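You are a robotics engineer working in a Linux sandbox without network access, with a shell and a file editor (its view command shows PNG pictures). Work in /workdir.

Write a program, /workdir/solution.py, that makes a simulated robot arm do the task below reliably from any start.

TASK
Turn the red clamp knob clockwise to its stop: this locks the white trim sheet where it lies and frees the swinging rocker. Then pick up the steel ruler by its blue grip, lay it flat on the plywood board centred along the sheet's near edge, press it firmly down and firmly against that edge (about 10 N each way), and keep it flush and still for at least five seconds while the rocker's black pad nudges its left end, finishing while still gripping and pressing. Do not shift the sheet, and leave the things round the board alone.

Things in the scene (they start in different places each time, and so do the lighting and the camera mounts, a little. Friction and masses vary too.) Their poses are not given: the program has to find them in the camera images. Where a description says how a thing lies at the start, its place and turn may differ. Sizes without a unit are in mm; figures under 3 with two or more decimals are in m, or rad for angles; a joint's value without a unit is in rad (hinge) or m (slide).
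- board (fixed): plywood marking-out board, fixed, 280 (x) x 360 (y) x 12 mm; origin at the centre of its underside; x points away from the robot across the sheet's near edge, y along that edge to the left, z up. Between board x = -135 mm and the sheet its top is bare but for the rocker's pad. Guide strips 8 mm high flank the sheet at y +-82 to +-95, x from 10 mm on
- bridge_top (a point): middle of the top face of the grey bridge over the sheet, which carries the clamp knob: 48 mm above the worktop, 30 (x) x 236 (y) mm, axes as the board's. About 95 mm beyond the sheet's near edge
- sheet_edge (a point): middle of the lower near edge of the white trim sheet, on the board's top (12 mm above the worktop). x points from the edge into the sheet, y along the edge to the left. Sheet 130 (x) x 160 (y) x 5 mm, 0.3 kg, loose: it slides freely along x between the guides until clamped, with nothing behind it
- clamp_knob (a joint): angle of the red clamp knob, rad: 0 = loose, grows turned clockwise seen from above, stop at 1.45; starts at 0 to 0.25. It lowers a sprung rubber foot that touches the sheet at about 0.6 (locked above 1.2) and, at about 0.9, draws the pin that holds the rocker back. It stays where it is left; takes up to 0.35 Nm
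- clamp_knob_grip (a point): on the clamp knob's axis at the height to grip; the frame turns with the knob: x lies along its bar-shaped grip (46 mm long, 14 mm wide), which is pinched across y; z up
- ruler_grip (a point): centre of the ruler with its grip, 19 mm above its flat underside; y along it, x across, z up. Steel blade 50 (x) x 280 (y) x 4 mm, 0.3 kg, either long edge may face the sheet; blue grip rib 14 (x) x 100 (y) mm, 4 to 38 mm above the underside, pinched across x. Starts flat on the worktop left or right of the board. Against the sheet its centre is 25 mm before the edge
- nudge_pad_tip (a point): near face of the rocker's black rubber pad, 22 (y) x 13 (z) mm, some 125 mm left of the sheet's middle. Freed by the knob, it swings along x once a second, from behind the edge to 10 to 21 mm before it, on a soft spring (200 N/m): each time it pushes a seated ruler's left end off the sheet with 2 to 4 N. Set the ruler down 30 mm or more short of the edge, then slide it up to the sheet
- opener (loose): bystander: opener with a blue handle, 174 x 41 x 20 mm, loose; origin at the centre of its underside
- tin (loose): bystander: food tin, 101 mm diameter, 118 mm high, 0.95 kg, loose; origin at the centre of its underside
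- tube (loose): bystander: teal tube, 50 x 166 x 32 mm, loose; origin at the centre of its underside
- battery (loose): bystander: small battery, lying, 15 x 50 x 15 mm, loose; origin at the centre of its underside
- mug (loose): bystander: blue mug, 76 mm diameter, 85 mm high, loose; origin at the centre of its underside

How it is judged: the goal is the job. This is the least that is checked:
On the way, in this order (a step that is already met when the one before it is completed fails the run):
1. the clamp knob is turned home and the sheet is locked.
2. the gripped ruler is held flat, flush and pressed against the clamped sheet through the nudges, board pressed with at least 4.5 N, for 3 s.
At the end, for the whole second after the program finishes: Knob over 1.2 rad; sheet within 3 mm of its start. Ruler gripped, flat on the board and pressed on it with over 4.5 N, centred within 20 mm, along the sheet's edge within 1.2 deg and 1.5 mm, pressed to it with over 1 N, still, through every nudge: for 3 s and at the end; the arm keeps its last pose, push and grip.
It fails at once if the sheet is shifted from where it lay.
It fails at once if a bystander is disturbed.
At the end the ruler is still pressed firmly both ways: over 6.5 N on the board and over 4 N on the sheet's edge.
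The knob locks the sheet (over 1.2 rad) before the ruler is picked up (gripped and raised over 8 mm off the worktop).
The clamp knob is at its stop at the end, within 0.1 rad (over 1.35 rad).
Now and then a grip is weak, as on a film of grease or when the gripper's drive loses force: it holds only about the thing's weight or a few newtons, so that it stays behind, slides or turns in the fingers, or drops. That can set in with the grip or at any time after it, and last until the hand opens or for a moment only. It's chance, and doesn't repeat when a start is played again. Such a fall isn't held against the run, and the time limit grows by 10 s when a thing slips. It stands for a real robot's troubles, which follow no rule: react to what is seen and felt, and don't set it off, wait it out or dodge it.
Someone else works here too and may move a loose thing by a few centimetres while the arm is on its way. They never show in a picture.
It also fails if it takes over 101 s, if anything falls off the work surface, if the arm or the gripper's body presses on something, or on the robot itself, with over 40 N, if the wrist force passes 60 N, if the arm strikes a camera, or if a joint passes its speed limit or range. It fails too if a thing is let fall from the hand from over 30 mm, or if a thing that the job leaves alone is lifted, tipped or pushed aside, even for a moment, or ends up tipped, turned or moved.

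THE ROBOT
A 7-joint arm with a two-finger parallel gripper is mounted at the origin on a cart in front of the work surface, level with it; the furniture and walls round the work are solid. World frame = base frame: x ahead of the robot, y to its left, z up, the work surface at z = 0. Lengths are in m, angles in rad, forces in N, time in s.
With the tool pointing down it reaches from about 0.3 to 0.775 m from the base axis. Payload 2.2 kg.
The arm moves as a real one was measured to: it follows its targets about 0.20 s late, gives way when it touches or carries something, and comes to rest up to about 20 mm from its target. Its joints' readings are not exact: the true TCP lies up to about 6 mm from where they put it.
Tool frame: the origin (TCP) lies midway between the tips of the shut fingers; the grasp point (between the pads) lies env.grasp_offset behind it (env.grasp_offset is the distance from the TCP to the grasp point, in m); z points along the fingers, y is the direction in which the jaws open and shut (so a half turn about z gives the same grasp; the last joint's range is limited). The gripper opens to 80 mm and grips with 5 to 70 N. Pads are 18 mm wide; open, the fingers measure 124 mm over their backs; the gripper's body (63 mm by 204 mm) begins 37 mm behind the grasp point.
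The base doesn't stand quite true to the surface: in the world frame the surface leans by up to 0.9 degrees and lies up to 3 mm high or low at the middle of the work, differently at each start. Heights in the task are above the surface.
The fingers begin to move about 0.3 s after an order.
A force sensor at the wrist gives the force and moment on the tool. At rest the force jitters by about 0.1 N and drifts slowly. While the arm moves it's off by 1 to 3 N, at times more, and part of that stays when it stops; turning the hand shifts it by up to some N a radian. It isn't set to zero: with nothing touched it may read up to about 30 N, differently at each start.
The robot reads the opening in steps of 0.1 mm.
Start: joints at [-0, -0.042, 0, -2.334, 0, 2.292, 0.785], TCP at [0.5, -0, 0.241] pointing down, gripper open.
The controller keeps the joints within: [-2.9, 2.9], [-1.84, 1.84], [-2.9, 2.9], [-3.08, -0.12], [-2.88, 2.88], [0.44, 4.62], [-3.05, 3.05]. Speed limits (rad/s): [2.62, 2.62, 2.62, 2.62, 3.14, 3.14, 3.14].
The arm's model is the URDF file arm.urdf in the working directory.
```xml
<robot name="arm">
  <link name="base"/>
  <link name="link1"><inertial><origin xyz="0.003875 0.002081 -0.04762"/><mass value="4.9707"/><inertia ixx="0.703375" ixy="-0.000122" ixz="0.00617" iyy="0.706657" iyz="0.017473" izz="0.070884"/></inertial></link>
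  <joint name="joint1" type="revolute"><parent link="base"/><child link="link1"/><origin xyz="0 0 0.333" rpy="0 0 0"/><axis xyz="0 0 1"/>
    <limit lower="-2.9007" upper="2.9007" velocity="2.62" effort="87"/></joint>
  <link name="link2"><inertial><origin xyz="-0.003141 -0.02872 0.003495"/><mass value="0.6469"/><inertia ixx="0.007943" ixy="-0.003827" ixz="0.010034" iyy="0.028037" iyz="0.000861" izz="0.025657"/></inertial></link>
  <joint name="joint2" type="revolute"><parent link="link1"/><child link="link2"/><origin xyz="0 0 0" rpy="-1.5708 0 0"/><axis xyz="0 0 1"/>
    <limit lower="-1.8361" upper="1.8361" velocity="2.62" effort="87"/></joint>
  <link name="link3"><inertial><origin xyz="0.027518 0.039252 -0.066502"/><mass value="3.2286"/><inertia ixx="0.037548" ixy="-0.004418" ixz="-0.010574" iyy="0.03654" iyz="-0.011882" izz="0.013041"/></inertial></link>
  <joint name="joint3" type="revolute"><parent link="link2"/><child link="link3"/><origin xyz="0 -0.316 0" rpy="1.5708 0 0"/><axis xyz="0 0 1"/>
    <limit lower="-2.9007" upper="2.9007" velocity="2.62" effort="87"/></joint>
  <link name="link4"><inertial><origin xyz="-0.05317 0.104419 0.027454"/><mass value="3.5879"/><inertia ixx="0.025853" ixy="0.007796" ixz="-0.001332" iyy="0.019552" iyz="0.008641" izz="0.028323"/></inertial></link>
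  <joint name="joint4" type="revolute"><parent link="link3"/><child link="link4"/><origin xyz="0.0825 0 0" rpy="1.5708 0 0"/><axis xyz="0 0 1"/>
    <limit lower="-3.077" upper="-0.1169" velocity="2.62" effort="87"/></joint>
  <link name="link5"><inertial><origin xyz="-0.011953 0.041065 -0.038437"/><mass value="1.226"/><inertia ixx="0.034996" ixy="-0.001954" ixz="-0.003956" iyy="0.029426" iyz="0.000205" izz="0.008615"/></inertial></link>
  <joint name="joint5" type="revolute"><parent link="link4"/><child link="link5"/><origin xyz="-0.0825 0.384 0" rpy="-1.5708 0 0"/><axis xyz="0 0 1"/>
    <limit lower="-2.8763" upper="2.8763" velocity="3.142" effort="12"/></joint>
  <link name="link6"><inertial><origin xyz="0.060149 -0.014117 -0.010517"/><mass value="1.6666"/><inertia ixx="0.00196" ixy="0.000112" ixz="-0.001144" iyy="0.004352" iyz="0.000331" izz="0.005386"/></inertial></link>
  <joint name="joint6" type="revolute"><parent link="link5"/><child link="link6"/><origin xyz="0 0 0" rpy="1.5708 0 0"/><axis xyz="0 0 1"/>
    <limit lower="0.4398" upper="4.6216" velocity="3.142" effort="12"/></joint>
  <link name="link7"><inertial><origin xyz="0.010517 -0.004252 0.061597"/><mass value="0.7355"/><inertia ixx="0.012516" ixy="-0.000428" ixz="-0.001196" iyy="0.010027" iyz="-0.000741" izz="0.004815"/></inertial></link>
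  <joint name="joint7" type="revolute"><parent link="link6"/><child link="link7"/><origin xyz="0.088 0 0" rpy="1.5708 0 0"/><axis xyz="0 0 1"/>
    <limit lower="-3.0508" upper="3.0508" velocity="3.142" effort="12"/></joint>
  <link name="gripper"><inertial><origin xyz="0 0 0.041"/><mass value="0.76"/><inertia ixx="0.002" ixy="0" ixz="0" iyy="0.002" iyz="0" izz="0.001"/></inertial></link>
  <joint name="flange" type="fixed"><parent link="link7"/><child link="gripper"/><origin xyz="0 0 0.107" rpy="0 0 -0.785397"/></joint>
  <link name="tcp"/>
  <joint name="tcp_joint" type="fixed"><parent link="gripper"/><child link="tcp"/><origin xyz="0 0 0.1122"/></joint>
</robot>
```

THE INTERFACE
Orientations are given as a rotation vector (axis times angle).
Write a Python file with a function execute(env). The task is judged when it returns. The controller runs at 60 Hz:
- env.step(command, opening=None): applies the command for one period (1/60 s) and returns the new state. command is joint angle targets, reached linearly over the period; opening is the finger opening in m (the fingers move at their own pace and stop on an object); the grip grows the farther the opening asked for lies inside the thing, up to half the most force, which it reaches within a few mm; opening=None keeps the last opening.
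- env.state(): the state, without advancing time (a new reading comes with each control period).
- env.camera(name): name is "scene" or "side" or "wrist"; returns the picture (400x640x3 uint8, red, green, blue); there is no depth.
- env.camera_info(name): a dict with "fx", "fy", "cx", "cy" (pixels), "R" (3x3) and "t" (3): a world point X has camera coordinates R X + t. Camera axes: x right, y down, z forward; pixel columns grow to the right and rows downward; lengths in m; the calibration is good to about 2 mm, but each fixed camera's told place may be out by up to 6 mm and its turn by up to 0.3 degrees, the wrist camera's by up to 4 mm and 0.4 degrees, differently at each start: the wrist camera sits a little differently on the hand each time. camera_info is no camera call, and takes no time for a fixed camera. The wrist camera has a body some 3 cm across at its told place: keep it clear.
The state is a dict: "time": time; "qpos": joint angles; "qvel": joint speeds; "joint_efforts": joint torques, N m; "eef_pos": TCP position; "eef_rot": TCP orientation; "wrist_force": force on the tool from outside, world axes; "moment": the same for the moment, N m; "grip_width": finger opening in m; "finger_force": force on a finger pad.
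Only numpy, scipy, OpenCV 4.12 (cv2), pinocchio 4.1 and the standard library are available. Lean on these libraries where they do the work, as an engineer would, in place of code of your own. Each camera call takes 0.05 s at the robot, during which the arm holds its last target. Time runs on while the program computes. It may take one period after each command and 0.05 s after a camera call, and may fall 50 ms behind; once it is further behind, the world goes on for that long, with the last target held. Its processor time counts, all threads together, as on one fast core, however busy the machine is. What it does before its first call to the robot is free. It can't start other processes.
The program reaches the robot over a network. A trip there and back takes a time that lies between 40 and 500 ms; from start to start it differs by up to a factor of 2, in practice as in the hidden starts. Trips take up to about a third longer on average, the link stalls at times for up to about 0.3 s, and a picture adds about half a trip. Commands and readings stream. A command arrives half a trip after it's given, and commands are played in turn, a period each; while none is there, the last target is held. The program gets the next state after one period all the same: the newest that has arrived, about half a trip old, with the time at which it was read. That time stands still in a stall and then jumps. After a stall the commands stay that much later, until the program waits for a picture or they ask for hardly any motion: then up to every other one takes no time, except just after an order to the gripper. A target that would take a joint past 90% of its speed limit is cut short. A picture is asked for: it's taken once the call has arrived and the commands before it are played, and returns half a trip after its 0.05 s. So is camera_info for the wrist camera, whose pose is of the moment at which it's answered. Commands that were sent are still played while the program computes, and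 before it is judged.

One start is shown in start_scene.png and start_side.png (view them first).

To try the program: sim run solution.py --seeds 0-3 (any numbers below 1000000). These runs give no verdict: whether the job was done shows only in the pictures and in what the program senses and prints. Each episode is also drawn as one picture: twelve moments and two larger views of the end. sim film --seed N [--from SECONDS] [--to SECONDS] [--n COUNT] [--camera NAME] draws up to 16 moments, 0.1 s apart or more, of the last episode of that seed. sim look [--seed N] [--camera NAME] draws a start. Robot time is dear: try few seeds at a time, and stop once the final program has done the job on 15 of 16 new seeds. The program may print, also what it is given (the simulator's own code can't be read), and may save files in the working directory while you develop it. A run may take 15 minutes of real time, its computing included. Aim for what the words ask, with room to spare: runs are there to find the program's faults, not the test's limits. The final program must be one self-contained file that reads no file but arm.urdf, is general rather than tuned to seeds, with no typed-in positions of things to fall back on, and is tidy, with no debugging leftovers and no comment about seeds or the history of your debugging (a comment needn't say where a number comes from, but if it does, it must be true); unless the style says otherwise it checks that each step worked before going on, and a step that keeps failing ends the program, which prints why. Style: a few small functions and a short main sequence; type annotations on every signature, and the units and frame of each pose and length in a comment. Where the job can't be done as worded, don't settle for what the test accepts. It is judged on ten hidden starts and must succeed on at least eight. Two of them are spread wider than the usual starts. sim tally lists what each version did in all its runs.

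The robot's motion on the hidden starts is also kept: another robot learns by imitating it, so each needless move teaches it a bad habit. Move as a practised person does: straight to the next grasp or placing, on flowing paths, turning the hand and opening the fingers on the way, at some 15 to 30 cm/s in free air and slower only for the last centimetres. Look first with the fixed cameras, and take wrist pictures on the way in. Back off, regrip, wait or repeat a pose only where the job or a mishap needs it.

View /workdir/start_scene.png

View /workdir/start_side.png

```bash
cd /workdir; ls -la; sim --help; nproc; python -V
```

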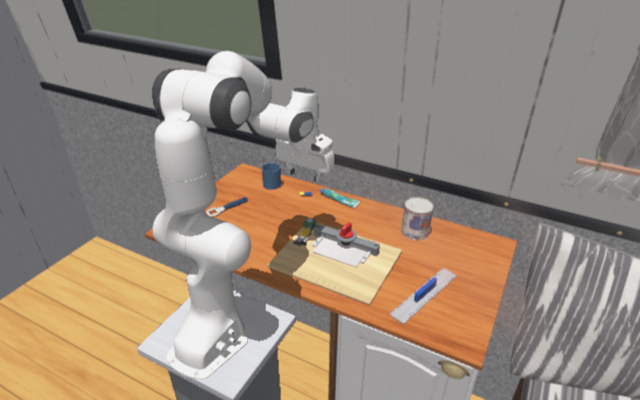

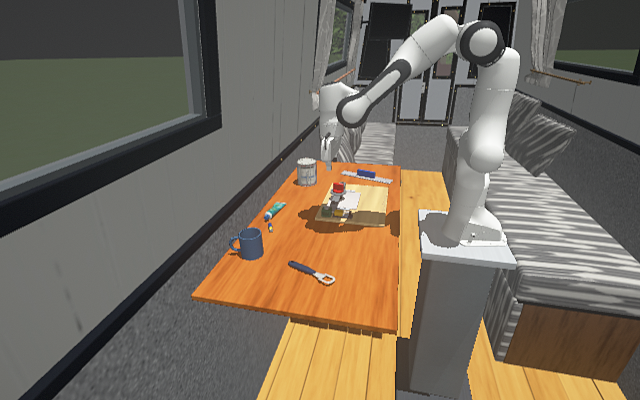

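```text
total 728
drwxr-xr-x  3 agent agent   4096 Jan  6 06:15 .
drwxr-xr-x 23 root  root    4096 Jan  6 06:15 ..
-rw-r--r--  1 agent agent   3568 Jan  1  1970 arm.urdf
drwxr-xr-x  2 agent agent   4096 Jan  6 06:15 pics
-rw-r--r--  1 agent agent 365047 Jan  1  1970 start_scene.png
-rw-r--r--  1 agent agent 360087 Jan  1  1970 start_side.png
usage: sim [-h] {run,look,film,tally} ...

positional arguments:
  {run,look,film,tally}

options:
  -h, --help            show this help message and exit
4
Python 3.13.15
```

```bash
cd /workdir; for c in run look film tally; do sim $c --help; done; ls pics; sim look --seed 1 --camera wrist; sim look --seed 2
```

```text
usage: sim run [-h] [--seeds SEEDS] [--film] program

positional arguments:
  program

options:
  -h, --help     show this help message and exit
  --seeds SEEDS
  --film
usage: sim look [-h] [--seed SEED] [--camera CAMERA]

options:
  -h, --help       show this help message and exit
  --seed SEED
  --camera CAMERA
usage: sim film [-h] [--seed SEED] [--from START] [--to STOP] [--n N]
                [--camera CAMERA]

options:
  -h, --help       show this help message and exit
  --seed SEED
  --from START
  --to STOP
  --n N
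  --camera CAMERA
usage: sim tally [-h] [program]

positional arguments:
  program

options:
  -h, --help  show this help message and exit
picture: /workdir/pics/look_1.png
picture: /workdir/pics/look_2.png
```

View /workdir/pics/look_1.png

View /workdir/pics/look_2.png

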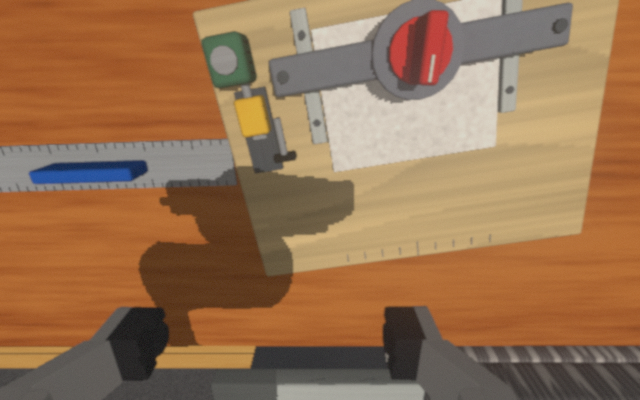

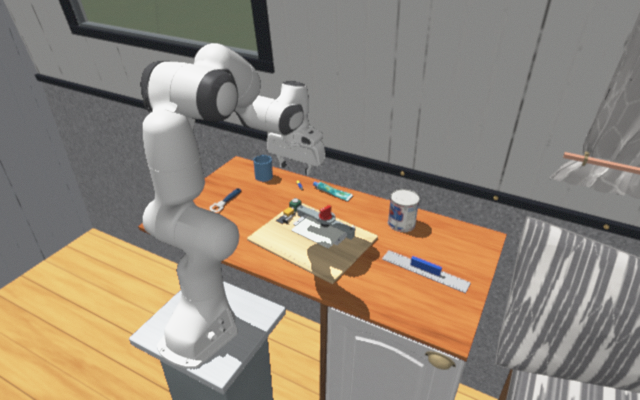

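```bash
cd /workdir; mkdir -p data dev; cat > dev/probe0.py <<'E'
import numpy as np, pickle, time, os
def execute(env):
    d={}
    s=env.state(); print(s, env.grasp_offset)
    print([a for a in dir(env) if not a.startswith('_')])
    for c in ("scene","side","wrist"):
        t0=env.state()['time']
        d[c]=(env.camera(c),env.camera_info(c))
        print(c,env.state()['time']-t0,d[c][1])
    d['s']=env.state()
    n=len([f for f in os.listdir('/workdir/data') if f.startswith('start')])
    pickle.dump(d,open(f'/workdir/data/start_{n}_{os.getpid()}.pkl','wb'))
    print('saved',n,os.getpid())
E
sim run dev/probe0.py --seeds 0-3; ls data
```

```text
seed 0: ran (2.07 s)
  peaks (forces smoothed over 0.04 s; joint_speed as a share of its limit): {'wrist_N': 0.05, 'joint_speed': 0.0}
  printed:
    {'time': 0.0, 'qpos': array([-1.04356916e-04, -3.18676472e-02,  1.08599326e-04, -2.33514473e+00,
           -1.56735132e-07,  2.29186909e+00,  7.85408324e-01]), 'qvel': array([-1.37811842e-03, -4.71672525e-04, -9.79255703e-04,  5.73769832e-07,
            7.54964762e-04,  1.49809980e-03,  3.99715784e-04]), 'joint_efforts': array([ -0.25393455, -28.41927715,  -0.25227373,  21.78819605,
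             0.46579878,   2.64164819,   0.06872854]), 'eef_pos': array([4.98563244e-01, 1.73469691e-06, 2.35831778e-01]), 'eef_rot': array([ 3.14153788e+00, -1.10672008e-05, -1.79195133e-02]), 'wrist_force': array([  3.09349203,   5.97735672, -10.01409211]), 'moment': array([ 0.1044781 , -0.08435853, -0.01934739]), 'finger_force': 0.0, 'grip_width': 0.080446} 0.0088
    ['Unreachable', 'camera', 'camera_info', 'grasp_offset', 'state', 'step']
    scene 0.1583 {'fx': 460.1525892254599, 'fy': 460.1525892254599, 'cx': 318.46031991137056, 'cy': 206.3139775079565, 'R': array([[ 0.4544124 , -0.89009974, -0.03509729],
           [-0.52456778, -0.23554181, -0.81813733],
           [ 0.71995695,  0.39018265, -0.57395077]]), 't': array([-0.28903123,  0.33484865,  1.2906553 ])}
    side 0.2334 {'fx': 318.2278372344837, 'fy': 318.2278372344837, 'cx': 321.36446795620145, 'cy': 195.05156999580103, 'R': array([[-0.97419482, -0.22525835, -0.01425249],
           [-0.0846189 ,  0.4230396 , -0.90215139],
           [ 0.2092465 , -0.87766518, -0.4311841 ]]), 't': array([0.52299105, 0.13969135, 1.21006172])}
    wrist 0.31660000000000005 {'fx': 316.12498567668894, 'fy': 316.12498567668894, 'cx': 319.8115009875481, 'cy': 200.44375037302248, 'R': array([[ 1.93228559e-04, -9.99998991e-01, -1.40770902e-03],
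           [-9.20803289e-01, -7.26970238e-04,  3.90026634e-01],
           [-3.90027263e-01,  1.22085881e-03, -9.20802500e-01]]), 't': array([-0.01473456,  0.40894357,  0.52802947])}
    saved 3 942
seed 1: ran (2.14 s)
  peaks (forces smoothed over 0.04 s; joint_speed as a share of its limit): {'wrist_N': 0.03, 'joint_speed': 0.0}
  printed:
    {'time': 0.0, 'qpos': array([-9.88897528e-05, -3.18311980e-02,  1.00901432e-04, -2.33514219e+00,
            1.38208005e-06,  2.29188732e+00,  7.85398109e-01]), 'qvel': array([-0.0011307 , -0.00018555,  0.00154887,  0.00078406,  0.00072625,
            0.00108179,  0.00063359]), 'joint_efforts': array([-1.49969706e-02, -2.81235355e+01,  3.22086656e-03,  2.19564147e+01,
            4.93753040e-01,  2.67441819e+00,  6.77470844e-02]), 'eef_pos': array([4.98564772e-01, 8.12632419e-07, 2.35816247e-01]), 'eef_rot': array([ 3.14153921e+00, -1.23801456e-07, -1.79441521e-02]), 'wrist_force': array([ 0.89887565, -5.67581185, -2.58165993]), 'moment': array([-0.015977  ,  0.03056159, -0.08369685]), 'finger_force': 0.0, 'grip_width': 0.080446} 0.0088
    ['Unreachable', 'camera', 'camera_info', 'grasp_offset', 'state', 'step']
    scene 0.175 {'fx': 460.1525892254599, 'fy': 460.1525892254599, 'cx': 318.46031991137056, 'cy': 206.3139775079565, 'R': array([[ 0.46916114, -0.88306359, -0.00930146],
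           [-0.51688546, -0.2660446 , -0.81366436],
           [ 0.71604277,  0.38654748, -0.58126052]]), 't': array([-0.28978   ,  0.35252405,  1.27345928])}
    side 0.24170000000000003 {'fx': 318.2278372344837, 'fy': 318.2278372344837, 'cx': 321.36446795620145, 'cy': 195.05156999580103, 'R': array([[-0.97791843, -0.20891651,  0.00542576],
           [-0.09727915,  0.43206952, -0.89657833],
           [ 0.18496571, -0.87730828, -0.44285197]]), 't': array([0.52013902, 0.1387105 , 1.2344342 ])}
    wrist 0.3666 {'fx': 316.12498567668894, 'fy': 316.12498567668894, 'cx': 319.8115009875481, 'cy': 200.44375037302248, 'R': array([[ 1.93480613e-04, -9.99998991e-01, -1.40763562e-03],
           [-9.20795502e-01, -7.27198069e-04,  3.90045016e-01],
           [-3.90045646e-01,  1.22067839e-03, -9.20794713e-01]]), 't': array([-0.01473251,  0.40894219,  0.52802212])}
    saved 0 940
seed 2: ran (2.12 s)
  peaks (forces smoothed over 0.04 s; joint_speed as a share of its limit): {'wrist_N': 0.04, 'joint_speed': 0.0}
  printed:
    {'time': 0.0, 'qpos': array([-9.17504354e-05, -3.18701565e-02,  1.04767189e-04, -2.33514718e+00,
           -4.51530314e-06,  2.29188654e+00,  7.85401305e-01]), 'qvel': array([ 8.69071111e-04,  6.68811494e-04,  5.73349411e-04, -1.15525897e-03,
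            8.87492320e-04,  6.93500700e-04, -3.77551994e-05]), 'joint_efforts': array([ -0.30704946, -28.47958284,  -0.33597222,  21.7553187 ,
             0.47329359,   2.63839167,   0.03722257]), 'eef_pos': array([4.98566313e-01, 5.65774975e-06, 2.35833479e-01]), 'eef_rot': array([ 3.14153489e+00,  1.82935828e-05, -1.78919914e-02]), 'wrist_force': array([-0.23100931, -2.18139967, -8.58781492]), 'moment': array([ 0.14951648, -0.01264531, -0.00168302]), 'finger_force': 0.0, 'grip_width': 0.080446} 0.0088
    ['Unreachable', 'camera', 'camera_info', 'grasp_offset', 'state', 'step']
    scene 0.2333 {'fx': 460.1525892254599, 'fy': 460.1525892254599, 'cx': 318.46031991137056, 'cy': 206.3139775079565, 'R': array([[ 0.47100438, -0.88210674, -0.00652487],
           [-0.50647379, -0.26436282, -0.82072931],
           [ 0.72224593,  0.38987177, -0.57127998]]), 't': array([-0.30050038,  0.32502075,  1.29592094])}
    side 0.20839999999999997 {'fx': 318.2278372344837, 'fy': 318.2278372344837, 'cx': 321.36446795620145, 'cy': 195.05156999580103, 'R': array([[-0.97376892, -0.22582668, -0.02786414],
           [-0.07644885,  0.44004536, -0.8947154 ],
           [ 0.21431209, -0.86911587, -0.44576669]]), 't': array([0.55273386, 0.13070793, 1.21027823])}
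    wrist 0.32500000000000007 {'fx': 316.12498567668894, 'fy': 316.12498567668894, 'cx': 319.8115009875481, 'cy': 200.44375037302248, 'R': array([[ 1.93676856e-04, -9.99998991e-01, -1.40758404e-03],
           [-9.20805024e-01, -7.27328853e-04,  3.90022536e-01],
           [-3.90023166e-01,  1.22057212e-03, -9.20804235e-01]]), 't': array([-0.01473454,  0.40894916,  0.52802491])}
    saved 2 939
seed 3: ran (1.87 s)
  peaks (forces smoothed over 0.04 s; joint_speed as a share of its limit): {'wrist_N': 0.04, 'joint_speed': 0.0}
  printed:
    {'time': 0.0, 'qpos': array([-9.69104423e-05, -3.18998023e-02,  9.91546484e-05, -2.33515393e+00,
            8.46479655e-06,  2.29188002e+00,  7.85403144e-01]), 'qvel': array([ 1.35738535e-04,  8.40060037e-04, -1.88519008e-04, -8.31901584e-05,
            5.02140077e-04, -1.22429656e-03, -9.07769493e-05]), 'joint_efforts': array([ -0.09879206, -28.73331031,  -0.1404161 ,  21.5923775 ,
             0.46522138,   2.63247513,   0.07480572]), 'eef_pos': array([4.98564953e-01, 1.68833385e-06, 2.35844825e-01]), 'eef_rot': array([-3.14153873e+00,  1.50580220e-05,  1.78662870e-02]), 'wrist_force': array([ 2.81448158, -0.02065929,  0.24458897]), 'moment': array([-0.00222661, -0.04051099,  0.00126073]), 'finger_force': 0.0, 'grip_width': 0.080446} 0.0088
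    ['Unreachable', 'camera', 'camera_info', 'grasp_offset', 'state', 'step']
    scene 0.125 {'fx': 460.1525892254599, 'fy': 460.1525892254599, 'cx': 318.46031991137056, 'cy': 206.3139775079565, 'R': array([[ 0.49368779, -0.86924793,  0.02608459],
           [-0.47795453, -0.2962676 , -0.82691292],
           [ 0.72652036,  0.39576956, -0.56172468]]), 't': array([-0.29310076,  0.32470084,  1.28352127])}
    side 0.1583 {'fx': 318.2278372344837, 'fy': 318.2278372344837, 'cx': 321.36446795620145, 'cy': 195.05156999580103, 'R': array([[-0.96629933, -0.25723021,  0.00991086],
           [-0.12223612,  0.42462291, -0.89708066],
           [ 0.22654787, -0.86805991, -0.44175565]]), 't': array([0.53090551, 0.14413042, 1.20435922])}
    wrist 0.25839999999999996 {'fx': 316.12498567668894, 'fy': 316.12498567668894, 'cx': 319.8115009875481, 'cy': 200.44375037302248, 'R': array([[ 1.93443106e-04, -9.99998991e-01, -1.40761554e-03],
           [-9.20814071e-01, -7.27097584e-04,  3.90001177e-01],
           [-3.90001807e-01,  1.22070915e-03, -9.20813282e-01]]), 't': array([-0.01473479,  0.40895181,  0.52803056])}
    saved 1 944
4 run
start_0_940.pkl
start_1_944.pkl
start_2_939.pkl
start_3_942.pkl
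```

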